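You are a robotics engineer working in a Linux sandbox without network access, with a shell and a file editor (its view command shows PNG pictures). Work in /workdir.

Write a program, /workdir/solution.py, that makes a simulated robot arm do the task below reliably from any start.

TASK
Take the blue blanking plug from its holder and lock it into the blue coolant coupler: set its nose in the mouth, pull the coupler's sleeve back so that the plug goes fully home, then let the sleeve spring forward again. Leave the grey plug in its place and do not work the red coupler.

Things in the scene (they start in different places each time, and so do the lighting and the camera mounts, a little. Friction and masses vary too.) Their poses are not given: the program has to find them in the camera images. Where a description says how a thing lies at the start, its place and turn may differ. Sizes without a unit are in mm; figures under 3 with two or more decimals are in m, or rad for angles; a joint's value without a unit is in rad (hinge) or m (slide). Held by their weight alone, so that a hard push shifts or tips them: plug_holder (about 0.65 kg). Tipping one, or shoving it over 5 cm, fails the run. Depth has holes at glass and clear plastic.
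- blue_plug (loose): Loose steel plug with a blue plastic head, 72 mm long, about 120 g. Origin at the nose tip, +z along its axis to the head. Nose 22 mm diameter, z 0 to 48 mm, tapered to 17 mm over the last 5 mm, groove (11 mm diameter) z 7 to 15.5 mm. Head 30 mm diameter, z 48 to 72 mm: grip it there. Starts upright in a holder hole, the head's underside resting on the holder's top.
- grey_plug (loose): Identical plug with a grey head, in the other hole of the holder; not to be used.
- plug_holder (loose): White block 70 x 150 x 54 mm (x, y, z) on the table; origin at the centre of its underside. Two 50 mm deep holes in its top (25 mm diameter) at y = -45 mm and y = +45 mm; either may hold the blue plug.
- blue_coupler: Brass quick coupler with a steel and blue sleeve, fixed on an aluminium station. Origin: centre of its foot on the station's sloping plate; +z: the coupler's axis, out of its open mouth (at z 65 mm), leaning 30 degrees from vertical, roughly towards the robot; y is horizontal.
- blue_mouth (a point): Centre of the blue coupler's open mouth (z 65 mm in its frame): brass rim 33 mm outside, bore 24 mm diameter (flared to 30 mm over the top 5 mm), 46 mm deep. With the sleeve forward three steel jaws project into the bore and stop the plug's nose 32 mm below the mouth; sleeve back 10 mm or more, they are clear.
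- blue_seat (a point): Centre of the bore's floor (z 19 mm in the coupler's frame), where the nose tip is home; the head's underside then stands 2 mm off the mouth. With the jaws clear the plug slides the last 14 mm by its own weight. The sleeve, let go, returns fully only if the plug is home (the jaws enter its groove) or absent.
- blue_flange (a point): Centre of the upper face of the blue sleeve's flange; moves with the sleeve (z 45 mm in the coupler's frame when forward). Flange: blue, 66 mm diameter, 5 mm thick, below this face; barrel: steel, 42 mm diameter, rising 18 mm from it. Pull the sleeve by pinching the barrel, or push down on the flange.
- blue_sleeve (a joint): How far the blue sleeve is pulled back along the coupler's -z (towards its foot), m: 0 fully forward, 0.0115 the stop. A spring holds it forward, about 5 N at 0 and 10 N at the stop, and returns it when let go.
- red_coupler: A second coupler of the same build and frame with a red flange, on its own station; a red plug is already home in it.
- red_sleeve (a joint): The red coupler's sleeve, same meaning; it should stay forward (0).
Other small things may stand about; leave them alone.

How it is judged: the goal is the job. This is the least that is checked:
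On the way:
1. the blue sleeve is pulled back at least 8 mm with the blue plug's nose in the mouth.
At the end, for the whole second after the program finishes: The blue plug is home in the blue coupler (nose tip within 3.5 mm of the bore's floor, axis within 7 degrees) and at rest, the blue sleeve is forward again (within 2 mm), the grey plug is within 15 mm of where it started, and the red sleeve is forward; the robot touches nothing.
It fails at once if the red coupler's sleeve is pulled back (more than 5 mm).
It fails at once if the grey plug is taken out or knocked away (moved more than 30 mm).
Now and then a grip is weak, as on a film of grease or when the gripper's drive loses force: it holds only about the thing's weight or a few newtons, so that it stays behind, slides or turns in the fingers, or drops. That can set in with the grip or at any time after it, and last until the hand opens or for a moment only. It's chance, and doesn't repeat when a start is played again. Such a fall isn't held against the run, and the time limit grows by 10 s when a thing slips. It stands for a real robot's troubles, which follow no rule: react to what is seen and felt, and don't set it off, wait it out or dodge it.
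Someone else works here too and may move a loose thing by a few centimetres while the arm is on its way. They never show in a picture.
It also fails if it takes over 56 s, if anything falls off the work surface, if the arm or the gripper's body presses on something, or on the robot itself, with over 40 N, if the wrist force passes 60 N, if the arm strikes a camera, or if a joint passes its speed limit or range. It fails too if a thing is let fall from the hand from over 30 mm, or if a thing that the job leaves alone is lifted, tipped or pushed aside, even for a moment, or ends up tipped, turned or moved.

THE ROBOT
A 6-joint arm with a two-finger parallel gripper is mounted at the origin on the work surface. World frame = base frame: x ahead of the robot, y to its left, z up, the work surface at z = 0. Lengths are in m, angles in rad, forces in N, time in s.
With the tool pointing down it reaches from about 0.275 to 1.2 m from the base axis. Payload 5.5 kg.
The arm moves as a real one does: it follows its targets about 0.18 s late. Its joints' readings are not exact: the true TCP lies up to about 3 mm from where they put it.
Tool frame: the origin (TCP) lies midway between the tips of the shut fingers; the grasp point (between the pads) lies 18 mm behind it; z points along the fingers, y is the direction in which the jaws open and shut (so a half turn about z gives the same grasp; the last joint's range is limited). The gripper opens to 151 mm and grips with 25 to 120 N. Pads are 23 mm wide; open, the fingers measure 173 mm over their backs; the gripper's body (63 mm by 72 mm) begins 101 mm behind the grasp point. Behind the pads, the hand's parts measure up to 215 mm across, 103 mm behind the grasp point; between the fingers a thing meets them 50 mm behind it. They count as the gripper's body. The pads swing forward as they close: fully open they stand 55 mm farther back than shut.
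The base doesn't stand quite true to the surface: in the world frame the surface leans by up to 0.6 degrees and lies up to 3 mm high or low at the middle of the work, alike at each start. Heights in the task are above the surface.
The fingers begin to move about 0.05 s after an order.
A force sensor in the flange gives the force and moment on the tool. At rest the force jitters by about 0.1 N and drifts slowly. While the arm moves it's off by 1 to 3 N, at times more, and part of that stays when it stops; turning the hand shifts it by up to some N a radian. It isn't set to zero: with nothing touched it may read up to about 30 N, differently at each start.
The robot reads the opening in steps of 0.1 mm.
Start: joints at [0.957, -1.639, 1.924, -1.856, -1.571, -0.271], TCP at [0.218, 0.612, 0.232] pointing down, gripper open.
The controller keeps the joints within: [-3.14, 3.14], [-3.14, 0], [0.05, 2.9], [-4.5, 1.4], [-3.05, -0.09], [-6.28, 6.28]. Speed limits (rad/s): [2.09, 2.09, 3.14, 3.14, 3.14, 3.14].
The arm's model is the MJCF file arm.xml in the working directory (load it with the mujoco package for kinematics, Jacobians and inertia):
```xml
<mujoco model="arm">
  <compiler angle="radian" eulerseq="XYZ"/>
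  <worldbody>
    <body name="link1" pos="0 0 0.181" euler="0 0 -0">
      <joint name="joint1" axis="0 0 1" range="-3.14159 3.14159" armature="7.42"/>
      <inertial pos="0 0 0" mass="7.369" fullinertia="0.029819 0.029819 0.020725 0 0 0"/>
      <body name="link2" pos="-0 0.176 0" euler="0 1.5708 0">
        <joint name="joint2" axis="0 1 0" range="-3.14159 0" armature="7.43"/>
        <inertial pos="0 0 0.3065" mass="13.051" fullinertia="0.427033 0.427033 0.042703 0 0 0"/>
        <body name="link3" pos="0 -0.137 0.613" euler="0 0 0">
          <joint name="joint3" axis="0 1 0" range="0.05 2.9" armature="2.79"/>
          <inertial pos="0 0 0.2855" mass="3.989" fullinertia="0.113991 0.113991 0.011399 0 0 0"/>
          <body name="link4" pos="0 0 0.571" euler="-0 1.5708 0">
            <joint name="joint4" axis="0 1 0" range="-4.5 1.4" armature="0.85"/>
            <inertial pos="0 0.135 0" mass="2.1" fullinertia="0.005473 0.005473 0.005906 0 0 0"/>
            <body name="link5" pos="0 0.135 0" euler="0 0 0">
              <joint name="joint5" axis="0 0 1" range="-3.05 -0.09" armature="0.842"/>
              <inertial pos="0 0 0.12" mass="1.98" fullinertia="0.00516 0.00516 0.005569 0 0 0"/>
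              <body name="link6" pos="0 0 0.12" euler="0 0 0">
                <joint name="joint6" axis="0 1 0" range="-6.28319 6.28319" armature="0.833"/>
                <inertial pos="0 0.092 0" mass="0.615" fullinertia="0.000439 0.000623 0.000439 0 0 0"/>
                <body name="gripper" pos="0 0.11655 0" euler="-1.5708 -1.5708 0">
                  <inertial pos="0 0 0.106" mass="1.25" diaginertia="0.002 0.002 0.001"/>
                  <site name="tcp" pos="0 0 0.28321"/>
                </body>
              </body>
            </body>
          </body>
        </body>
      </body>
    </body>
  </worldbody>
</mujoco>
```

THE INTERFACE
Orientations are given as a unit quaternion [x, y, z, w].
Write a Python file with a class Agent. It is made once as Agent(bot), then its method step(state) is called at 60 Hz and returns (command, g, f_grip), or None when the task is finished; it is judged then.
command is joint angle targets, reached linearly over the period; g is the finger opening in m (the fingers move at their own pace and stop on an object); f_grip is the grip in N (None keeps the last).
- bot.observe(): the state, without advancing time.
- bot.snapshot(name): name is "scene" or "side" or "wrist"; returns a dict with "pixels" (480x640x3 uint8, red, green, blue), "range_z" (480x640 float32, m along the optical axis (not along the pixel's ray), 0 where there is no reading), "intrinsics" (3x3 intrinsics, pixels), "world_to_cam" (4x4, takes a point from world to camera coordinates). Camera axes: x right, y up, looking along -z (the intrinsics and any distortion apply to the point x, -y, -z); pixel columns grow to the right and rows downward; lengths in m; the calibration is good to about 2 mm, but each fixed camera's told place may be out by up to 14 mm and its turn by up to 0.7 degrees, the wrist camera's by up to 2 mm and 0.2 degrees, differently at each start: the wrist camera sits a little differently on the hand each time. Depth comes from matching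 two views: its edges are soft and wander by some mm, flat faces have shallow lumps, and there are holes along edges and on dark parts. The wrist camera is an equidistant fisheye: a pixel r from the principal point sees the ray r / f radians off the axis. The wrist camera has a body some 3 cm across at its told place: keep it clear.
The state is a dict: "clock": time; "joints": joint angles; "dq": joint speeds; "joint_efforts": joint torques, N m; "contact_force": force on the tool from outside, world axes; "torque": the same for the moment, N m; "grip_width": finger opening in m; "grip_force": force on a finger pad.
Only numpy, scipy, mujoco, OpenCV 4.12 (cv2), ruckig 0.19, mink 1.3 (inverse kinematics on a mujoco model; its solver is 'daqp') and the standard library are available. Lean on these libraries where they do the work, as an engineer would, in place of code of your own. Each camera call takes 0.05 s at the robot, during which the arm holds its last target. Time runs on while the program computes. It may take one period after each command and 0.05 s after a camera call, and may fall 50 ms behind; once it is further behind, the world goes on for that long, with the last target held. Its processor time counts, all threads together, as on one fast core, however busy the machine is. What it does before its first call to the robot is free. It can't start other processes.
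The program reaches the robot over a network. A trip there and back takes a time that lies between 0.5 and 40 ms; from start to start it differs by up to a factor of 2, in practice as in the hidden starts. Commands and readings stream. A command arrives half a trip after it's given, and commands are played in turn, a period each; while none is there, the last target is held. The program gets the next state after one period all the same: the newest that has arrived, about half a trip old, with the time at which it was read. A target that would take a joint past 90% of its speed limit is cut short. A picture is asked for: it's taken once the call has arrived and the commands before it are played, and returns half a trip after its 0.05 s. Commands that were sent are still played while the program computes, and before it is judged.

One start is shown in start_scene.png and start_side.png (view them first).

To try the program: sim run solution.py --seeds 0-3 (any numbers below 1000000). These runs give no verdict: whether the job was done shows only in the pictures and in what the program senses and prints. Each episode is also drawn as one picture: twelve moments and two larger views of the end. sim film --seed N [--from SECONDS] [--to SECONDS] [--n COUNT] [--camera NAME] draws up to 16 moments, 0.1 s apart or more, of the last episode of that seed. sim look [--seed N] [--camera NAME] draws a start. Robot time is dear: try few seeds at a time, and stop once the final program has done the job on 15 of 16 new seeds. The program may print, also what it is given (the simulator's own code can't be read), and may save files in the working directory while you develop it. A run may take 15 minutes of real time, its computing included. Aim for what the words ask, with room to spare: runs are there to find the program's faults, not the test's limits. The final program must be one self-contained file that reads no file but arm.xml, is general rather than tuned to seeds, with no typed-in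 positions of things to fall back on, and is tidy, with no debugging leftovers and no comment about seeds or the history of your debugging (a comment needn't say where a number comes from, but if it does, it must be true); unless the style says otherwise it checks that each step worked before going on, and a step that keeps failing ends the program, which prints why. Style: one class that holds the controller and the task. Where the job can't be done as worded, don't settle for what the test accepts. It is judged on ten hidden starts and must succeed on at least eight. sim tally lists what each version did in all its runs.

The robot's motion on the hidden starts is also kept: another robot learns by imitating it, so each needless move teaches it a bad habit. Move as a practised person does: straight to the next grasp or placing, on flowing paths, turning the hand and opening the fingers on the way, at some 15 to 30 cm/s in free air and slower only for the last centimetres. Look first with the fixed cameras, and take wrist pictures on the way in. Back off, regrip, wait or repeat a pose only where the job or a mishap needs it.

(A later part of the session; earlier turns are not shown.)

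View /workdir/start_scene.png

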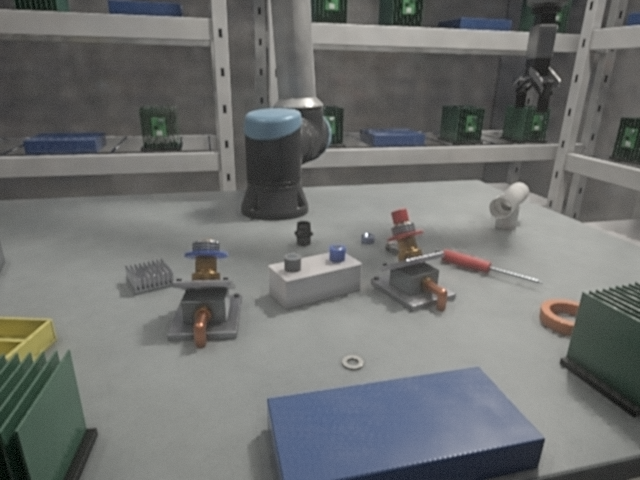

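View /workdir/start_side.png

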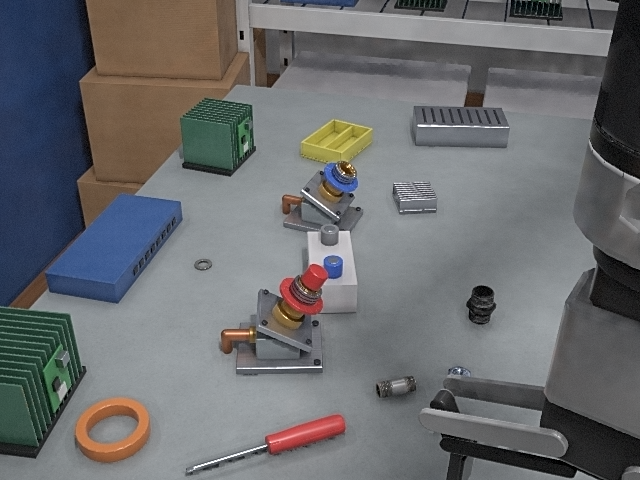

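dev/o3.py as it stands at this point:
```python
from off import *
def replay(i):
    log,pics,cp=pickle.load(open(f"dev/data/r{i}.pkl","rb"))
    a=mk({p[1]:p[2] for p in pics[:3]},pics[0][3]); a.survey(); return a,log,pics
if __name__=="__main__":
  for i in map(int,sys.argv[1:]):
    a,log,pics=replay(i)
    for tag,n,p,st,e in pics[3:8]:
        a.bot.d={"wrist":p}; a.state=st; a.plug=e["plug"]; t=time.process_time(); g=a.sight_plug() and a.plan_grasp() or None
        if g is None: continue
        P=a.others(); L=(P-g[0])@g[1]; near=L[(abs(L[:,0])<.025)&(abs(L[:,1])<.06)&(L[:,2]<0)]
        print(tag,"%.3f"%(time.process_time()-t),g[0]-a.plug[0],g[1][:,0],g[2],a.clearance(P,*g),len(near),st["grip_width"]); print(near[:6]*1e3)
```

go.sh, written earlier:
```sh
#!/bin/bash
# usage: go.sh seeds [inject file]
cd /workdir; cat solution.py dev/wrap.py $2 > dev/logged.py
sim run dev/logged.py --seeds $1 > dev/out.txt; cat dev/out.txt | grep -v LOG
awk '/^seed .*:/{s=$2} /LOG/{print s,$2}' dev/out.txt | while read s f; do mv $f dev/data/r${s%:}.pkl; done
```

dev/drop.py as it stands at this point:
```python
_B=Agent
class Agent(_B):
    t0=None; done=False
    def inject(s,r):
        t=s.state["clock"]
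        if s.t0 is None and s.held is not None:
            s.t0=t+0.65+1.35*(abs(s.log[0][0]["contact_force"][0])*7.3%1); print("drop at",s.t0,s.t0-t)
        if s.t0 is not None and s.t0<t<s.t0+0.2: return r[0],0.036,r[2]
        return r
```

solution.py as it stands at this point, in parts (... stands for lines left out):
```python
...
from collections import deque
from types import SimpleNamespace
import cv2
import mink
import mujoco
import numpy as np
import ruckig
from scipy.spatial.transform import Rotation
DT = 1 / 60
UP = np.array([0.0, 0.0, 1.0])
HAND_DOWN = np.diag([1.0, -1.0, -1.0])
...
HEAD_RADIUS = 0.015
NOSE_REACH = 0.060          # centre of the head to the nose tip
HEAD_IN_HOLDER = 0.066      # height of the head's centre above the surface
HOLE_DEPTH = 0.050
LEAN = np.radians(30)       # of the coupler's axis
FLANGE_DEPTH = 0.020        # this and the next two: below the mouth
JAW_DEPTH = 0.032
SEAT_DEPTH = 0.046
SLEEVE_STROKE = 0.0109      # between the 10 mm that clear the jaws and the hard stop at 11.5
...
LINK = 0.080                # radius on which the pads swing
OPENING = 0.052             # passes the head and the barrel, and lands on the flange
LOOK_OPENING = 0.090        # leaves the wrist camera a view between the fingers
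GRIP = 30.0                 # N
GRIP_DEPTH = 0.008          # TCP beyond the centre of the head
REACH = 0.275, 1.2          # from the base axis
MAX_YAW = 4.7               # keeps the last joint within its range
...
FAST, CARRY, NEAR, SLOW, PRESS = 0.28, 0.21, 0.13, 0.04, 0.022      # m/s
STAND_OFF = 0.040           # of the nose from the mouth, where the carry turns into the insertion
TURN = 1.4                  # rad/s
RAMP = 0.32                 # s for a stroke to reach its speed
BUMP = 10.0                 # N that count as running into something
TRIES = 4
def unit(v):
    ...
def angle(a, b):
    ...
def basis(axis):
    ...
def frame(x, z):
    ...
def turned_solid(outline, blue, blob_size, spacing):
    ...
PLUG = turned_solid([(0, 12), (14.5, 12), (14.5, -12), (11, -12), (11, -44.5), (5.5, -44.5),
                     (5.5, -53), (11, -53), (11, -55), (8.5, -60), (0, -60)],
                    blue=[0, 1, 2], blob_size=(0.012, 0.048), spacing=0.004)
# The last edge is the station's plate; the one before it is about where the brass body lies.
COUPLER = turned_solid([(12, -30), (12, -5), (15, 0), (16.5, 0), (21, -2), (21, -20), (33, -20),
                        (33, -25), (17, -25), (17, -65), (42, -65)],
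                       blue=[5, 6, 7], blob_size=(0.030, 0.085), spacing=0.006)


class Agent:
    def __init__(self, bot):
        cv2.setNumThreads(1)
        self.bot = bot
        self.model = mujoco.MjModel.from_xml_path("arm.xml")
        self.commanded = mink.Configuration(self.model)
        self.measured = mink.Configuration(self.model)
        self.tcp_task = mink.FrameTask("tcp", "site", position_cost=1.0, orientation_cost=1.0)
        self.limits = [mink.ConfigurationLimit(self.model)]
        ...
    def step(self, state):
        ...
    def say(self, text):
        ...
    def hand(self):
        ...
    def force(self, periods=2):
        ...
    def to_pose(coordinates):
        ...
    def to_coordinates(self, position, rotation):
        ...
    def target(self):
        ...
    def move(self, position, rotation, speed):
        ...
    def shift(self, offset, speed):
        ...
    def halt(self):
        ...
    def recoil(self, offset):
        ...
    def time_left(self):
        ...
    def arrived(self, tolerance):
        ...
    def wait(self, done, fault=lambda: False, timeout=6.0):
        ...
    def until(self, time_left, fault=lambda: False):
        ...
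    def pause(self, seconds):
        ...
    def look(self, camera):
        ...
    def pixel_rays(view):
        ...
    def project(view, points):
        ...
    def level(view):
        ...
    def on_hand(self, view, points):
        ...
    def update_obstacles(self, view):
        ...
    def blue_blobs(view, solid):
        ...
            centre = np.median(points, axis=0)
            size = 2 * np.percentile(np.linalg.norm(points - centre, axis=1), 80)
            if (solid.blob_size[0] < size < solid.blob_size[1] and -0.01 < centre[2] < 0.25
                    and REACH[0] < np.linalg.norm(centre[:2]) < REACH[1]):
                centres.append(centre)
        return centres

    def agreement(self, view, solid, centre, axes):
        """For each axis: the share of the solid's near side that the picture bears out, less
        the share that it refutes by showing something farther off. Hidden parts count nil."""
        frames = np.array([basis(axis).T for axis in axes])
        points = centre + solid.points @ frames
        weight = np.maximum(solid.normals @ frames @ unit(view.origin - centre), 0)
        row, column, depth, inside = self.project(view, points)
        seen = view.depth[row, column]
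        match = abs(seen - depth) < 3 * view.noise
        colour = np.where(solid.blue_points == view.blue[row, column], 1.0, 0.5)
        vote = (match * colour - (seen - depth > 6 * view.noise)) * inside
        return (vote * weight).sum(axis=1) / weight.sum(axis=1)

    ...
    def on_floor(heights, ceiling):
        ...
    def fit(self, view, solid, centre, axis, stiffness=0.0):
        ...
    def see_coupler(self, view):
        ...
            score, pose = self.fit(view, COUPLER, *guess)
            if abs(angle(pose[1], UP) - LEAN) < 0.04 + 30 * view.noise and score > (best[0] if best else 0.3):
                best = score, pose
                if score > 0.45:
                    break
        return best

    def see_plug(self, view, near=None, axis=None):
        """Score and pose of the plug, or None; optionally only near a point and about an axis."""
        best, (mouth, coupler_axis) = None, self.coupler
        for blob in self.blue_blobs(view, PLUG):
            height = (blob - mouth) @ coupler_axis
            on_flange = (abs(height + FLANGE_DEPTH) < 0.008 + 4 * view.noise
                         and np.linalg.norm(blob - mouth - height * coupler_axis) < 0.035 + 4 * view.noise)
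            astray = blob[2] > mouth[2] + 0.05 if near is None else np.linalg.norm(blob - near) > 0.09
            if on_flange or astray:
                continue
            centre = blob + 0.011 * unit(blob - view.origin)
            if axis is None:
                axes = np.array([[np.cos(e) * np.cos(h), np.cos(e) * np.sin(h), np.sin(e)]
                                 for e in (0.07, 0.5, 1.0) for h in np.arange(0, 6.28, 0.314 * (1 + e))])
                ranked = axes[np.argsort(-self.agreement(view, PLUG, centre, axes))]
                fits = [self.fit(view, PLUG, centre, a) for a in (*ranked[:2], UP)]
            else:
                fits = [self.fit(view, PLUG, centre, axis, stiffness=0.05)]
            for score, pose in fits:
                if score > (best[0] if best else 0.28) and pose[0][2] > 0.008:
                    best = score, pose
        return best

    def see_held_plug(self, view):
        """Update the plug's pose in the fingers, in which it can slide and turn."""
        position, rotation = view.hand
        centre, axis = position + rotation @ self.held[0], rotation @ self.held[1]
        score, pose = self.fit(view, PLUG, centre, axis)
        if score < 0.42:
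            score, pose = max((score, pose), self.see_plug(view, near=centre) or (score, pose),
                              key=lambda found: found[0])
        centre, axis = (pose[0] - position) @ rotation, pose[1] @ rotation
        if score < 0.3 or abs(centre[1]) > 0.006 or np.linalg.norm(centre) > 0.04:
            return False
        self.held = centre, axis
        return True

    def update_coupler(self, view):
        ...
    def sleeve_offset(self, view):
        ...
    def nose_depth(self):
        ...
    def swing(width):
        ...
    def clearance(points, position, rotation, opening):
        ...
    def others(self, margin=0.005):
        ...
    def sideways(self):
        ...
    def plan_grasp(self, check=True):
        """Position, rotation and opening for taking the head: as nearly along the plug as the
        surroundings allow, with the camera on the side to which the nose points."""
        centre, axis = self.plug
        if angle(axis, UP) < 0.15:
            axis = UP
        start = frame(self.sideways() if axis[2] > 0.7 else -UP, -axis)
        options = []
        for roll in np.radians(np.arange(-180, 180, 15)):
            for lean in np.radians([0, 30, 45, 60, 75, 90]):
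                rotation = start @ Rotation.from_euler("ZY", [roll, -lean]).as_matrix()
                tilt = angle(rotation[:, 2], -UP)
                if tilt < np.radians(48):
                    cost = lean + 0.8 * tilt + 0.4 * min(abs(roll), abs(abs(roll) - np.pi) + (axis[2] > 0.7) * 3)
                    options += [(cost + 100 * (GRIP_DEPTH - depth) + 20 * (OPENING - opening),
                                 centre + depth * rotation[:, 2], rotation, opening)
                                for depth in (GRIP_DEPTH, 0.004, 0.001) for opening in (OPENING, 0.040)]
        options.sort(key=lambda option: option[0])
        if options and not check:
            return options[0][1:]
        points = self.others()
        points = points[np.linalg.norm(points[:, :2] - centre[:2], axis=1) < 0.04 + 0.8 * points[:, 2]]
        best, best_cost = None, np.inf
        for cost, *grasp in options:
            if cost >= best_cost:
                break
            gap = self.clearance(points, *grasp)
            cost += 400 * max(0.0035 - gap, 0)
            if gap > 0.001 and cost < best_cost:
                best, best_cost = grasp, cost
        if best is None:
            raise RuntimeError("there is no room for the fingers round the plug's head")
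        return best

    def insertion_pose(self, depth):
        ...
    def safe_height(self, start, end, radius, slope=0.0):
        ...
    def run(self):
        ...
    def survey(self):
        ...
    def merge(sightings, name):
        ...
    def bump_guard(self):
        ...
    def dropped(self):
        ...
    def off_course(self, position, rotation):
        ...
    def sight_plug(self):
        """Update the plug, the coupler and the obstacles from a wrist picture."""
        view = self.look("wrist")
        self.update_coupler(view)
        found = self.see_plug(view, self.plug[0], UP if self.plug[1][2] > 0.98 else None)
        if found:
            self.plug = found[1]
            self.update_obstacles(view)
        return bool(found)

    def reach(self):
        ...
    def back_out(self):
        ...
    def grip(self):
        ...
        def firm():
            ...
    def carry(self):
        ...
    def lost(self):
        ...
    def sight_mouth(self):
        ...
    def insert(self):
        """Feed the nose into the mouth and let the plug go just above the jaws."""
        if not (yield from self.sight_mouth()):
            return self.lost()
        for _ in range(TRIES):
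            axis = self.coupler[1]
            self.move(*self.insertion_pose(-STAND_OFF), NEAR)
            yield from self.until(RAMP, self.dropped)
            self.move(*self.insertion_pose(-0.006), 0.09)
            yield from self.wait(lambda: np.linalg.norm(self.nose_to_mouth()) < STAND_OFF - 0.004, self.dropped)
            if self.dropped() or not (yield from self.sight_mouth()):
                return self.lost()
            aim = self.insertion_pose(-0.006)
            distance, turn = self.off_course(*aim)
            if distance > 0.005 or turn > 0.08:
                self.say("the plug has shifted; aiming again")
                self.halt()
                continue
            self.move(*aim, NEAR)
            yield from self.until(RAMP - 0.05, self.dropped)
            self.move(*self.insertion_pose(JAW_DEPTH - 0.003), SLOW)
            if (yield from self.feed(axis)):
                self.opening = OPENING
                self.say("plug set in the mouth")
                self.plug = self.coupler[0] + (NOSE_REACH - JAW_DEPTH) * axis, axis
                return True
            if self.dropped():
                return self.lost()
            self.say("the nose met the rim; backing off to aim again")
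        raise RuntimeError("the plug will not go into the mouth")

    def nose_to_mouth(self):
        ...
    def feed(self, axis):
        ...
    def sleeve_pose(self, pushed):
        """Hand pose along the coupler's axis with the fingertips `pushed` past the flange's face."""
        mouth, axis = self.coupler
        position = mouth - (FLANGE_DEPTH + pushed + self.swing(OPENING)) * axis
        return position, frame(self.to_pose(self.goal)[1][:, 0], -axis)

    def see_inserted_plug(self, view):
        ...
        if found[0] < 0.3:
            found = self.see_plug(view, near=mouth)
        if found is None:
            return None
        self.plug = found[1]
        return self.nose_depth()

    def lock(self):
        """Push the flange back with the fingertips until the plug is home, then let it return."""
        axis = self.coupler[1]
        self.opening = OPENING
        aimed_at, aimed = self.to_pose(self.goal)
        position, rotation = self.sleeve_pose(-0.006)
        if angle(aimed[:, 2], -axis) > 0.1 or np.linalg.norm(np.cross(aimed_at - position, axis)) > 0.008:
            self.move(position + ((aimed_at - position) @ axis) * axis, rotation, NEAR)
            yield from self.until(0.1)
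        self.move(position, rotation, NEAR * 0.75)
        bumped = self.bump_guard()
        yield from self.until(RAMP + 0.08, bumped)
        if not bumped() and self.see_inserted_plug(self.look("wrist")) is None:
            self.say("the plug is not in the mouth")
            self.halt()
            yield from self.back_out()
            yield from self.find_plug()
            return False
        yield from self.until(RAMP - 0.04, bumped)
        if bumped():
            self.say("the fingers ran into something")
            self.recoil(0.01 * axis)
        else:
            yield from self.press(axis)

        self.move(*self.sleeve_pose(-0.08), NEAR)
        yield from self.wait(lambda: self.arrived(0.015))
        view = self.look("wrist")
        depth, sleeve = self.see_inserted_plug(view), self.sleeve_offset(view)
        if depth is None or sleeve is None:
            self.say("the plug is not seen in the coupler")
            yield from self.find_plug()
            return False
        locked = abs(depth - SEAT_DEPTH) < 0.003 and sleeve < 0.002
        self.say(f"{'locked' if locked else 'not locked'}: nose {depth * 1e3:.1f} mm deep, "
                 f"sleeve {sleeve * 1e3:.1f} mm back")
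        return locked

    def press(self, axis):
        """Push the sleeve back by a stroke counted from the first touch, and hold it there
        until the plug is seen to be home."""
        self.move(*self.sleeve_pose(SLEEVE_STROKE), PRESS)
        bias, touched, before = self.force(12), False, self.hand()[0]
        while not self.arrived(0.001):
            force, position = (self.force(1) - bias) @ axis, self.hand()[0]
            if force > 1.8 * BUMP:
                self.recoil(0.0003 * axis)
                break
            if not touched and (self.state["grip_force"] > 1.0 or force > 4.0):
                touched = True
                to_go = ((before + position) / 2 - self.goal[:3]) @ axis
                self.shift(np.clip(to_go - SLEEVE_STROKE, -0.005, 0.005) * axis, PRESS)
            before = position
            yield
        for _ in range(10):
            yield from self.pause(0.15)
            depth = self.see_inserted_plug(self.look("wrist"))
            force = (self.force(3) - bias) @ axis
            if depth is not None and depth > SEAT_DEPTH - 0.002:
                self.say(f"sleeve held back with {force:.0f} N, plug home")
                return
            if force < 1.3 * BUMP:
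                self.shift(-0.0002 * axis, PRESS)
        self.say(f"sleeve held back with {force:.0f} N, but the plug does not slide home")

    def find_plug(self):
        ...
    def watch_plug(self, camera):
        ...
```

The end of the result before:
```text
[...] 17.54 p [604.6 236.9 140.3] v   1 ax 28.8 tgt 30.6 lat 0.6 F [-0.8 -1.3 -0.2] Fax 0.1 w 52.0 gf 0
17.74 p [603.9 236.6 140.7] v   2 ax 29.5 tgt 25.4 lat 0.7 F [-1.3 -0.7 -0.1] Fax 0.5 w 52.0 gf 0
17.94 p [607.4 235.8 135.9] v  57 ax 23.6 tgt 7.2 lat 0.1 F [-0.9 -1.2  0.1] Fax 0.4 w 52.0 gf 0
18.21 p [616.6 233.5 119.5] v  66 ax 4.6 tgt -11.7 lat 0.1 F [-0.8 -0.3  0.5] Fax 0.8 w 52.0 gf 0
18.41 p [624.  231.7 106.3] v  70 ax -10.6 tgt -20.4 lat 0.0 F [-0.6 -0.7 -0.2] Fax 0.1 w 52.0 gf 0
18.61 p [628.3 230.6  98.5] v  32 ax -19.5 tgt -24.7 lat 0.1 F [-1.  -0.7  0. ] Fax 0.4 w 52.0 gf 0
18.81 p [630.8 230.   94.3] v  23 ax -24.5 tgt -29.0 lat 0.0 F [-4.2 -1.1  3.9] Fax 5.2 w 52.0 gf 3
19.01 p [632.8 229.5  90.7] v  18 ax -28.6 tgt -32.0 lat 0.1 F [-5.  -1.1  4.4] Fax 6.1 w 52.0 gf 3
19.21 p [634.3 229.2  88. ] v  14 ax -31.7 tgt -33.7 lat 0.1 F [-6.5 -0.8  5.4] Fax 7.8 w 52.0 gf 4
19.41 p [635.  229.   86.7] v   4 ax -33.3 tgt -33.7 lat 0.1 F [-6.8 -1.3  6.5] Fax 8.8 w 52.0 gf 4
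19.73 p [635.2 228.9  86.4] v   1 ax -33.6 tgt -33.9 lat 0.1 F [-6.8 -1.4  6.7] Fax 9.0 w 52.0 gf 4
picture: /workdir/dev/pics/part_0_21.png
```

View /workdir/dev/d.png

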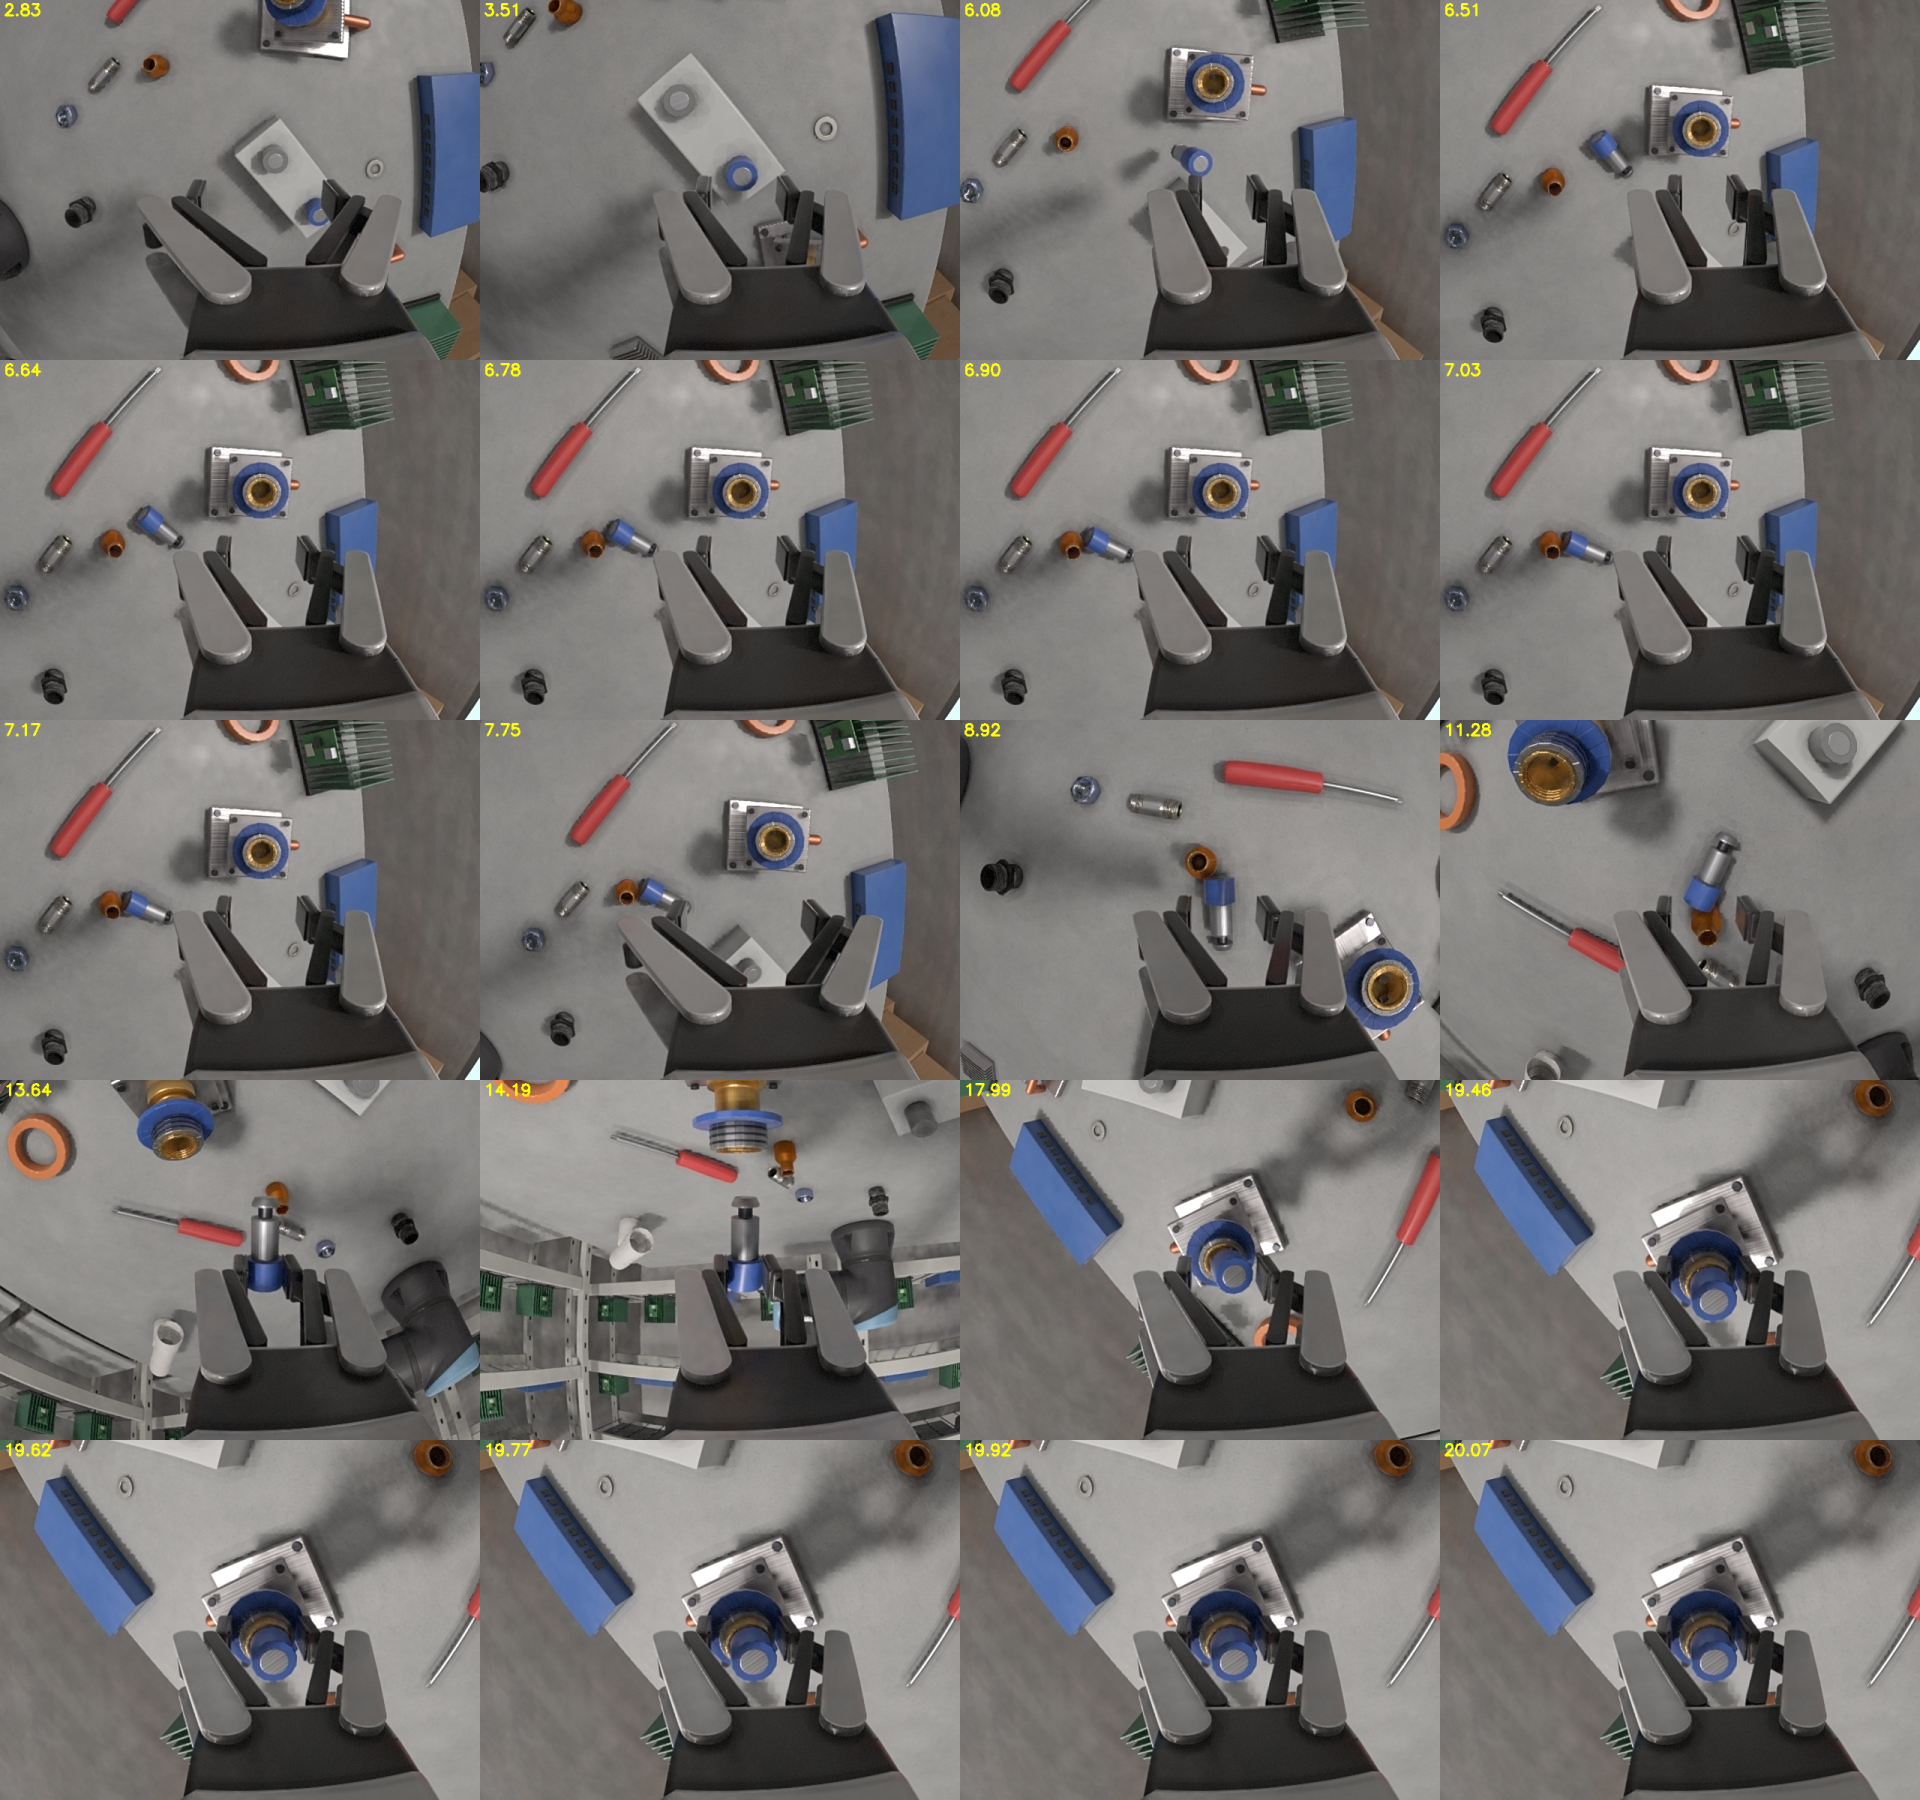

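```bash
cd /workdir; python - <<'E'
s=open("solution.py").read()
s=s.replace("    def agreement(self, view, solid, centre, axes):","    def agreement(self, view, solid, centre, axes, slack=0.0):")
s=s.replace("match = abs(seen - depth) < 3 * view.noise","match = abs(seen - depth) < 3 * view.noise + slack")
s=s.replace("(seen - depth > 6 * view.noise))","(seen - depth > 6 * view.noise + slack))")
a=s.index("            if axis is None:\n                axes"); b=s.index("    def see_held_plug")
s=s[:a]+'''            if upright:
                fits = [self.fit(view, PLUG, centre, UP, stiffness=0.05)]
            else:
                axes = PLUG_AXES[centre[2] - NOSE_REACH * PLUG_AXES[:, 2] > -0.01]
                ranked = axes[np.argsort(-self.agreement(view, PLUG, centre, axes, slack=0.006))]
                fits = [self.fit(view, PLUG, centre, axis) for axis in ranked[:3]]
            for score, (centre, axis) in fits:
                above_surface = centre[2] > 0.008 and centre[2] - NOSE_REACH * axis[2] > -0.008
                if above_surface and score > (best[0] if best else 0.28):
                    best = score, (centre, axis)
        return best

'''+s[b:]
s=s.replace('''    def see_plug(self, view, near=None, axis=None):
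        """Score and pose of the plug, or None; optionally only near a point and about an axis."""''','''    def see_plug(self, view, near=None, upright=False):
        """Score and pose of the plug, or None; optionally only near a point, or only upright."""''')
s=s.replace("UP if self.plug[1][2] > 0.98 else None)","upright=self.plug[1][2] > 0.98)")
s=s.replace("""

class Agent:""","""# First guesses for the axis of a plug that may stand, lean or lie.
PLUG_AXES = np.array([[np.cos(rise) * np.cos(heading), np.cos(rise) * np.sin(heading), np.sin(rise)]
                      for rise, count in ((np.pi / 2, 1), (1.05, 10), (0.55, 16), (0.1, 24), (-0.35, 16))
                      for heading in np.linspace(0, 2 * np.pi, count, endpoint=False)])


class Agent:""")
s=s.replace("""        return position, frame(self.to_pose(self.goal)[1][:, 0], -axis)
""","""        jaws = self.to_pose(self.goal)[1][:, 1]
        return position, frame(np.cross(axis, jaws), -axis)
""")
a=s.index("    def lock(self"); b=s.index("    def press(self")
s=s[:a]+'''    def lock(self):
        """Work the sleeve, draw the hand back and check the result."""
        if (yield from self.straddle()):
            yield from self.press()
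        self.move(*self.sleeve_pose(-0.08), NEAR)
        yield from self.wait(lambda: self.arrived(0.015))
        view = self.look("wrist")
        depth, sleeve = self.see_inserted_plug(view), self.sleeve_offset(view)
        if depth is None or sleeve is None:
            self.say("the plug is not seen in the coupler")
            yield from self.find_plug()
            return False
        locked = abs(depth - SEAT_DEPTH) < 0.003 and sleeve < 0.002
        self.say(f"{'locked' if locked else 'not locked'}: nose {depth * 1e3:.1f} mm deep, "
                 f"sleeve {sleeve * 1e3:.1f} mm back")
        return locked

    def straddle(self):
        """Slide the open fingers past the plug towards the flange, checking that the plug is in."""
        mouth, axis = self.coupler
        self.opening = OPENING
        aimed_at, aimed = self.to_pose(self.goal)
        position, rotation = self.sleeve_pose(-0.006)
        if angle(aimed[:, 2], -axis) > 0.1 or np.linalg.norm(np.cross(aimed_at - position, axis)) > 0.008:
            yield from self.wait(lambda: self.state["grip_width"] > 0.034, timeout=1.0)
            self.move(position + max((aimed_at - position) @ axis, 0.04) * axis, rotation, NEAR)
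            yield from self.until(0.1)
        self.move(position, rotation, 0.1)
        bumped = self.bump_guard()
        if (yield from self.until(RAMP + 0.08, bumped)):
            view = self.look("wrist")
            if self.see_inserted_plug(view) is None:
                self.halt()
                return False
            offset = self.sleeve_offset(view)
            if offset is not None and abs(offset) < 0.005:      # the arm's error differs with its pose
                self.coupler = mouth - offset * axis, axis
            if (yield from self.until(RAMP - 0.04, bumped)):
                return True
        self.say("the fingers ran into something")
        self.recoil(0.005 * axis)
        return False

'''+s[b:]
s=s.replace("    def press(self, axis):","    def press(self):").replace("""        self.move(*self.sleeve_pose(SLEEVE_STROKE), PRESS)
""","""        axis = self.coupler[1]
        self.move(*self.sleeve_pose(SLEEVE_STROKE), PRESS)
""")
s=s.replace("depth > SEAT_DEPTH - 0.002:","depth > SEAT_DEPTH - 0.0025:")
open("solution.py","w").write(s)
E
cat > dev/o5.py <<'E'
from o3 import *
for i in map(int,sys.argv[1:]):
    a,log,pics=replay(i)
    for tag,n,p,st,e in pics[3:]:
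        if st["grip_width"]<.034 : continue
        a.bot.d={n:p}; a.state=st; a.coupler=e["coupler"]; v=a.look(n); t=time.process_time(); f=a.see_plug(v)
        print(i,tag,n,pr(f),"%.3f"%(time.process_time()-t))
E
cd dev; OMP_NUM_THREADS=1 python o5.py 20 21 22 23
```

```text
 0.00 s  plug at [ 0.539 -0.131  0.066], mouth at [ 0.628 -0.281  0.116]
20 3.05 wrist 0.54 [ 537.2 -132.9   65.3] lean 0.7 az 65.5 0.020
20 3.75 wrist None 0.023
20 7.05 wrist 0.90 [ 492.6 -288.3   13.6] lean 83.9 az 7.0 0.020
20 8.28 wrist 0.85 [ 492.  -289.2   13.5] lean 83.8 az 7.4 0.039
20 10.56 wrist 0.58 [ 493.1 -288.9   14.6] lean 83.8 az 7.2 0.020
20 12.66 wrist 0.87 [ 493.2 -289.9   13.8] lean 83.9 az 7.1 0.039
20 18.41 wrist 0.57 [ 611.8 -283.1  138.3] lean 31.6 az 1.3 0.069
20 19.91 wrist 0.43 [ 620.4 -282.3  127.4] lean 42.1 az 7.8 0.025
20 20.92 wrist 0.49 [ 619.1 -282.2  126.4] lean 29.7 az 0.4 0.023
 0.00 s  plug at [ 0.611 -0.025  0.065], mouth at [0.608 0.23  0.115]
21 2.83 wrist 0.35 [621.6 -20.6  67.3] lean 1.6 az 10.2 0.058
21 3.51 wrist 0.53 [622.1 -19.9  66.4] lean 0.3 az -106.5 0.042
21 6.08 wrist 0.53 [591.5 151.4 103.4] lean 2.9 az 163.1 0.040
21 6.64 wrist 0.75 [509.6 216.2  17.7] lean 84.3 az -57.3 0.066
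21 6.78 wrist 0.71 [493.4 203.9  17.5] lean 84.0 az -48.3 0.064
21 6.90 wrist 0.76 [484.9 195.7  17.5] lean 84.0 az -45.7 0.068
21 7.03 wrist 0.74 [481.2 191.8  17.8] lean 84.1 az -44.3 0.068
21 7.17 wrist 0.73 [481.7 192.1  17.6] lean 84.5 az -44.4 0.068
21 7.75 wrist 0.59 [482.4 192.9  17.2] lean 84.1 az -43.6 0.040
21 8.92 wrist 0.85 [481.1 193.6  16.1] lean 84.3 az -44.0 0.058
21 11.28 wrist 0.86 [482.  190.3  16.1] lean 84.4 az -44.8 0.022
21 17.99 wrist 0.59 [598.8 238.7 138.8] lean 35.7 az -17.0 0.023
21 19.46 wrist 0.47 [608.7 236.1 128.3] lean 29.5 az -20.9 0.024
21 19.62 wrist 0.50 [608.6 236.2 128.2] lean 27.3 az -19.4 0.024
21 19.77 wrist 0.52 [609.2 236.1 128.4] lean 30.1 az -14.5 0.024
21 19.92 wrist 0.49 [608.8 236.2 128.3] lean 26.6 az -18.0 0.024
21 20.07 wrist 0.44 [608.4 236.2 128.1] lean 26.3 az -19.8 0.024
21 20.22 wrist 0.44 [608.5 236.1 128.3] lean 28.1 az -21.5 0.025
21 20.37 wrist 0.45 [608.4 236.1 128.1] lean 26.9 az -20.8 0.025
21 20.52 wrist 0.46 [608.8 236.  128.2] lean 29.4 az -20.3 0.025
21 20.68 wrist 0.43 [609.1 235.2 128.2] lean 33.7 az -31.8 0.025
21 20.82 wrist 0.44 [608.4 236.1 128. ] lean 26.2 az -21.8 0.049
21 21.84 wrist 0.53 [608.7 235.9 128.4] lean 30.0 az -13.9 0.024
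 0.00 s  plug at [0.601 0.084 0.065], mouth at [ 0.598 -0.18   0.115]
22 2.48 wrist 0.49 [608.5  79.8  65.9] lean 1.0 az 170.8 0.024
22 3.21 wrist 0.53 [608.2  81.6  65. ] lean 0.6 az -74.0 0.042
22 5.79 wrist 0.89 [507.  -54.2  14.7] lean 83.2 az -138.3 0.038
22 5.92 wrist 0.84 [504.2 -57.   14.5] lean 83.1 az -139.7 0.040
22 6.06 wrist 0.91 [504.2 -56.9  14.5] lean 83.2 az -139.1 0.040
22 7.06 wrist 0.80 [505.1 -55.9  15. ] lean 83.9 az -139.2 0.040
22 7.88 wrist 0.82 [505.5 -54.8  14.8] lean 83.8 az -138.6 0.041
22 14.19 wrist 0.63 [ 588.5 -185.7  136.4] lean 36.6 az 1.9 0.048
22 15.66 wrist 0.43 [ 599.3 -185.5  126.5] lean 38.7 az 0.7 0.026
22 16.66 wrist 0.55 [ 598.4 -185.8  126. ] lean 29.9 az 4.0 0.043
 0.00 s  plug at [0.602 0.027 0.065], mouth at [0.627 0.199 0.118]
23 2.64 wrist 0.50 [605.8  27.1  68.3] lean 0.9 az -119.0 0.042
23 3.32 wrist None 0.077
23 5.00 wrist 0.49 [607.9  26.8  67.7] lean 2.9 az 93.6 0.059
23 5.00 wrist None 0.060
23 5.48 wrist None 0.077
23 9.87 wrist 0.54 [616.5 203.6 142.3] lean 29.7 az -9.1 0.039
23 11.38 wrist 0.46 [623.3 202.5 130.1] lean 26.1 az -5.3 0.041
23 12.40 wrist 0.51 [624.4 201.9 130.9] lean 30.1 az -11.0 0.026
```

```bash
cd /workdir; python - <<'E'
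s=open("solution.py").read()
a=s.index("            if upright:\n"); b=s.index("            for score, (centre, axis) in fits:")
s=s[:a]+'''            seated = coupler_axis if np.linalg.norm(centre - mouth) < 0.05 else UP
            fits = [self.fit(view, PLUG, centre, seated, stiffness=0.05)]
            if not upright:
                axes = PLUG_AXES[centre[2] - NOSE_REACH * PLUG_AXES[:, 2] > -0.01]
                ranked = axes[np.argsort(-self.agreement(view, PLUG, centre, axes, slack=0.006))]
                fits += [self.fit(view, PLUG, centre, axis) for axis in ranked[:2]]
'''+s[b:]
s=s.replace("""                    options += [(cost + 100 * (GRIP_DEPTH - depth) + 20 * (OPENING - opening),
                                 centre + depth * rotation[:, 2], rotation, opening)
                                for depth in (GRIP_DEPTH, 0.004, 0.001) for opening in (OPENING, 0.040)]
""","""                    options += [(cost + 100 * (GRIP_DEPTH - depth) + 20 * (OPENING - opening) + 40 * abs(slide),
                                 centre + depth * rotation[:, 2] + slide * axis, rotation, opening)
                                for depth in (GRIP_DEPTH, 0.004, 0.001) for opening in (OPENING, 0.038)
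                                for slide in ((0.0, 0.009, -0.009) if lean > 1 else (0.0,))]
""")
open("solution.py","w").write(s)
E
cat >> dev/drop.py <<'E'
    def watch_plug(s,c):
        r=yield from super().watch_plug(c)
        if r and c=="wrist":
            for k in ("side","scene"): s.see_plug(s.look(k))
        return r
E
sed -i 's/t+0.65+1.35\*/t+0.6+1.6*/' dev/drop.py
cd dev; OMP_NUM_THREADS=1 python o5.py 20 23 | head -30; cd ..;  dev/go.sh 24-29 dev/drop.py | grep -v "coupler \|inserted"
```

```text
 0.00 s  plug at [ 0.539 -0.131  0.066], mouth at [ 0.628 -0.281  0.116]
20 3.05 wrist 0.54 [ 537.2 -132.9   65.3] lean 0.7 az 65.5 0.021
20 3.75 wrist 0.51 [ 537.6 -131.4   65.3] lean 0.1 az -98.6 0.025
20 7.05 wrist 0.90 [ 492.6 -288.3   13.6] lean 83.9 az 7.0 0.021
20 8.28 wrist 0.83 [ 492.  -289.3   13.6] lean 83.8 az 7.3 0.041
20 10.56 wrist 0.58 [ 493.1 -288.9   14.6] lean 83.8 az 7.2 0.023
20 12.66 wrist 0.87 [ 493.2 -289.9   13.8] lean 83.9 az 7.1 0.042
20 18.41 wrist 0.58 [ 611.9 -283.1  138.4] lean 30.3 az 1.4 0.073
20 19.91 wrist 0.52 [ 620.  -282.4  126.7] lean 30.0 az 1.3 0.027
20 20.92 wrist 0.50 [ 619.1 -282.2  126.4] lean 30.0 az 1.3 0.025
 0.00 s  plug at [0.602 0.027 0.065], mouth at [0.627 0.199 0.118]
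23 2.64 wrist 0.50 [605.8  27.1  68.2] lean 0.1 az -108.6 0.045
23 3.32 wrist 0.51 [606.9  27.6  67.5] lean 0.0 az 18.5 0.083
23 5.00 wrist 0.52 [608.   27.1  67.5] lean 0.0 az -32.4 0.063
23 5.00 wrist 0.53 [607.8  27.   67.5] lean 0.1 az 9.7 0.063
23 5.48 wrist 0.51 [608.1  27.1  67.4] lean 0.1 az 93.7 0.084
23 9.87 wrist 0.56 [616.5 203.5 142.2] lean 30.1 az -12.6 0.041
23 11.38 wrist 0.55 [623.8 202.1 130.3] lean 30.0 az -12.6 0.041
23 12.40 wrist 0.51 [624.3 201.8 130.9] lean 30.1 az -12.8 0.026
seed 24: ran (20.27 s)
  peaks (forces smoothed over 0.04 s; joint_speed as a share of its limit): {'wrist_N': 10.28, 'joint_speed': 0.43}
  printed:
     0.00 s  plug at [0.449 0.054 0.065], mouth at [ 0.575 -0.177  0.116]
     2.32 s     plug 0.41 [455.2  48.2  65.6] [-0.004 -0.005  1.   ]
     3.02 s     plug 0.50 [453.5  48.7  64.7] [-0.002  0.003  1.   ]
     3.90 s  plug gripped
    drop at 4.923942330127341 1.023942330127341
     5.33 s  the plug slipped out of the fingers
     5.58 s     plug 0.73 [524.2 -99.2  14.9] [ 0.554 -0.826  0.104]
     5.71 s     plug 0.63 [524.3 -99.2  14.7] [ 0.548 -0.828  0.114]
     5.71 s     plug 0.78 [524.2 -97.1  15. ] [ 0.582 -0.811  0.064]
     5.71 s     plug 0.73 [523.  -86.1  15.8] [ 0.602 -0.792  0.105]
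     5.71 s  plug found at [ 0.524 -0.099  0.015], axis [ 0.55 -0.83  0.11]
     7.82 s     plug 0.82 [521.7 -95.3  14.3] [ 0.567 -0.817  0.103]
     8.67 s     plug 0.92 [523.  -94.3  14.4] [ 0.562 -0.82   0.106]
     9.57 s  plug gripped
    12.97 s     held True 0.80 [ 0.1 -0.8 -6.9] [-0.966 -0.018 -0.259]
    13.50 s     held True 0.81 [ 0.1 -0.6 -6.9] [-0.966 -0.016 -0.258]
    14.82 s  plug set in the mouth
    17.88 s  sleeve held back with 8 N, plug home
    18.89 s  locked: nose 45.7 mm deep, sleeve -0.2 mm back
seed 25: ran (22.16 s)
  peaks (forces smoothed over 0.04 s; joint_speed as a share of its limit): {'wrist_N': 10.01, 'joint_speed': 0.59}
  printed:
     0.00 s  plug at [ 0.494 -0.043  0.066], mouth at [0.675 0.012 0.117]
     2.69 s     plug 0.46 [504.2 -48.   65.6] [0.001 0.001 1.   ]
     3.38 s     plug 0.52 [504.4 -48.2  65.4] [-0.001  0.     1.   ]
     4.24 s  plug gripped
    drop at 5.3232734759685645 1.0815734759685647
     5.36 s     held True 0.54 [-0.1 -0.3 -7.1] [-0.003  0.008 -1.   ]
     5.73 s  the plug slipped out of the fingers
     5.98 s     plug 0.87 [643.   52.5  15.6] [0.424 0.899 0.111]
     6.11 s     plug 0.79 [634.1  56.2  15.7] [0.37  0.922 0.11 ]
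     6.23 s     plug 0.81 [627.4  58.7  15.8] [0.322 0.94  0.11 ]
     6.37 s     plug 0.82 [621.4  60.6  15.9] [0.28  0.953 0.111]
     6.50 s     plug 0.82 [617.4  61.8  16. ] [0.265 0.958 0.11 ]
     6.63 s     plug 0.88 [613.5  62.6  15.9] [0.243 0.964 0.11 ]
     6.77 s     plug 0.86 [612.6  62.8  15.6] [0.234 0.967 0.097]
     6.77 s     plug 0.75 [600.8  68.5  15.5] [0.175 0.975 0.139]
     6.77 s     plug None
     6.77 s  plug found at [0.613 0.063 0.016], axis [0.23 0.97 0.1 ]
     9.13 s     plug 0.74 [617.4  63.3  17.1] [0.252 0.962 0.107]
    10.22 s     plug 0.85 [616.6  63.7  16.1] [0.251 0.962 0.104]
    11.10 s  plug gripped
    15.05 s     held True 0.80 [ 0.1 -0.4 -6.7] [-0.87  -0.006 -0.492]
    15.56 s     held True 0.76 [-0.1 -0.3 -7. ] [-0.869 -0.003 -0.495]
    16.87 s  plug set in the mouth
    19.81 s  sleeve held back with 9 N, plug home
    20.80 s  locked: nose 45.8 mm deep, sleeve -0.1 mm back
seed 26: ran (19.12 s)
  peaks (forces smoothed over 0.04 s; joint_speed as a share of its limit): {'wrist_N': 11.44, 'joint_speed': 0.55}
  printed:
     0.00 s  plug at [0.446 0.051 0.065], mouth at [0.581 0.174 0.115]
     2.31 s     plug 0.41 [445.6  44.8  66. ] [-0.001 -0.003  1.   ]
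     2.98 s     plug 0.52 [445.7  45.7  65.4] [ 0.002 -0.001  1.   ]
     3.84 s  plug gripped
    drop at 5.09860251080041 1.2569025108004097
     4.99 s     held True 0.53 [ 0.2  0.7 -7.3] [ 0.004 -0.006 -1.   ]
     5.50 s  the plug slipped out of the fingers
     5.75 s     plug 0.83 [534.  219.2  16.1] [-0.267  0.958  0.105]
     5.88 s     plug 0.81 [529.9 218.2  16.1] [-0.296  0.95   0.1  ]
     6.00 s     plug 0.81 [527.  217.2  16. ] [-0.303  0.948  0.097]
     6.12 s     plug 0.82 [526.8 217.1  16.1] [-0.31   0.946  0.1  ]
     6.12 s     plug 0.68 [522.1 217.8  15. ] [-0.26   0.964  0.052]
     6.12 s     plug 0.63 [ 911.9 -109.4   28.1] [ 0.98  -0.158 -0.119]
     6.12 s  plug found at [0.527 0.217 0.016], axis [-0.31  0.95  0.1 ]
     8.43 s     plug 0.74 [527.9 220.8  16.3] [-0.285  0.953  0.103]
     9.53 s     plug 0.82 [528.1 221.3  15.8] [-0.299  0.949  0.103]
    10.32 s  plug gripped
    12.18 s     held True 0.68 [-0.9  0.5 -5.2] [-0.654  0.003 -0.757]
    12.68 s     held True 0.70 [-0.9  0.6 -5.2] [-0.656  0.002 -0.755]
    14.02 s  plug set in the mouth
    16.73 s  sleeve held back with 9 N, plug home
    17.75 s  locked: nose 45.8 mm deep, sleeve -0.0 mm back
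seed 27: ran (18.72 s)
  peaks (forces smoothed over 0.04 s; joint_speed as a share of its limit): {'wrist_N': 13.05, 'joint_speed': 0.64}
  printed:
     0.00 s  plug at [0.485 0.029 0.066], mouth at [ 0.558 -0.223  0.117]
     2.44 s     plug 0.49 [488.5  19.   64.4] [-0.001 -0.002  1.   ]
     3.13 s     plug 0.52 [488.3  21.9  63.7] [0.004 0.005 1.   ]
     4.02 s  plug gripped
    drop at 5.8086341814203335 1.7919341814203333
     5.57 s     held True 0.50 [-0.8  2.  -7.2] [-0.004 -0.008 -1.   ]
     6.12 s     plug None
     6.12 s     held False -0.97 [-0.8  2.  -7.2] [-0.004 -0.008 -1.   ]
     6.22 s  the plug slipped out of the fingers
     6.47 s     plug 0.88 [ 432.3 -265.5   11.6] [-0.892 -0.439  0.108]
     6.60 s     plug 0.86 [ 433.1 -267.4   11.7] [-0.887 -0.448  0.111]
     6.73 s     plug 0.85 [ 432.8 -267.    11.5] [-0.889 -0.445  0.106]
     6.73 s     plug 0.86 [ 420.  -261.4   17. ] [-0.915 -0.374  0.151]
     6.73 s     plug None
     6.73 s  plug found at [ 0.433 -0.267  0.011], axis [-0.89 -0.45  0.11]
     8.43 s     plug 0.76 [ 435.2 -266.8   11.4] [-0.896 -0.436  0.091]
     9.52 s     plug 0.84 [ 436.9 -265.7   12.3] [-0.889 -0.448  0.091]
    10.38 s  plug gripped
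    11.85 s     held True 0.70 [ 0.3  2.1 -5.3] [-0.666 -0.007 -0.746]
    12.38 s     held True 0.70 [ 0.3  2.3 -5.3] [-0.667 -0.002 -0.745]
    13.68 s  plug set in the mouth
    16.37 s  sleeve held back with 8 N, plug home
    17.37 s  locked: nose 45.8 mm deep, sleeve -0.1 mm back
seed 28: ran (19.56 s)
  peaks (forces smoothed over 0.04 s; joint_speed as a share of its limit): {'wrist_N': 11.94, 'joint_speed': 0.54}
  printed:
     0.00 s  plug at [ 0.533 -0.039  0.065], mouth at [0.536 0.234 0.114]
     2.73 s     plug 0.49 [539.4 -48.   65.5] [0.    0.002 1.   ]
     3.43 s     plug 0.52 [539.1 -48.7  64.9] [-0.002 -0.002  1.   ]
     4.30 s  plug gripped
    drop at 5.845905761915059 1.5459057619150594
     6.12 s     plug None
     6.12 s     held False -1.00 [ 0.  0. -8.] [-0.003 -0.001 -1.   ]
     6.24 s  the plug slipped out of the fingers
     6.49 s     plug 0.49 [490.5 200.3  43.5] [-0.486  0.617  0.618]
     6.62 s     plug 0.80 [488.3 219.2  16.4] [-0.172  0.979  0.11 ]
     6.76 s     plug 0.78 [484.7 218.4  16.5] [-0.212  0.972  0.104]
     6.89 s     plug 0.78 [484.6 218.6  16.5] [-0.21   0.972  0.102]
     6.89 s     plug 0.81 [476.2 226.4  16.2] [-0.198  0.973  0.118]
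     6.89 s     plug None
     6.89 s  plug found at [0.485 0.219 0.016], axis [-0.21  0.97  0.1 ]
     9.06 s     plug 0.78 [487.5 216.1  17.9] [-0.205  0.974  0.097]
    10.16 s     plug 0.81 [486.4 216.4  17.3] [-0.176  0.979  0.102]
    11.03 s  plug gripped
    12.72 s     held True 0.74 [-0.4  0.3 -7.1] [-0.705 -0.019 -0.709]
    13.23 s     held True 0.76 [-0.5  0.4 -7.1] [-0.707 -0.014 -0.708]
    14.54 s  plug set in the mouth
    17.19 s  sleeve held back with 8 N, plug home
    18.19 s  locked: nose 45.9 mm deep, sleeve -0.2 mm back
seed 29: ran (17.23 s)
  peaks (forces smoothed over 0.04 s; joint_speed as a share of its limit): {'wrist_N': 11.84, 'joint_speed': 0.89}
  printed:
     0.00 s  plug at [0.553 0.073 0.065], mouth at [0.514 0.243 0.115]
     2.41 s     plug 0.47 [551.5  76.7  66.6] [ 0.002 -0.003  1.   ]
     3.09 s     plug 0.55 [551.3  76.8  66.2] [ 0.001 -0.003  1.   ]
     3.98 s  plug gripped
    drop at 4.987032349510582 1.0120323495105823
     5.31 s     plug None
     5.31 s     held False -0.94 [ 0.  0. -8.] [-0.003  0.001 -1.   ]
     5.39 s  the plug slipped out of the fingers
     5.64 s     plug 0.57 [449.  131.4  17.1] [-0.827 -0.554  0.101]
     5.77 s     plug None
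     5.77 s     plug 0.81 [451.3 111.1  16.8] [-0.719 -0.681  0.141]
     5.90 s     plug 0.82 [453.4 107.5  15.5] [-0.726 -0.683  0.086]
     5.90 s  plug found at [0.453 0.108 0.015], axis [-0.73 -0.68  0.09]
     6.72 s     plug 0.87 [472.5  95.4  16.4] [-0.62  -0.777  0.103]
     7.87 s     plug 0.82 [471.1  96.8  15.2] [-0.624 -0.775  0.1  ]
     8.72 s  plug gripped
    10.30 s     held True 0.73 [ 0.2  0.8 -6.7] [-0.702  0.002 -0.713]
    10.80 s     held True 0.69 [ 0.3  0.8 -6.6] [-0.706  0.001 -0.708]
    12.12 s  plug set in the mouth
    14.85 s  sleeve held back with 9 N, plug home
    15.87 s  locked: nose 45.8 mm deep, sleeve -0.1 mm back
seed 24 drawn, picture: /workdir/pics/film_40_24.png
seed 25 drawn, picture: /workdir/pics/film_40_25.png
seed 26 drawn, picture: /workdir/pics/film_40_26.png
seed 27 drawn, picture: /workdir/pics/film_40_27.png
seed 28 drawn, picture: /workdir/pics/film_40_28.png
seed 29 drawn, picture: /workdir/pics/film_40_29.png
6 run
```

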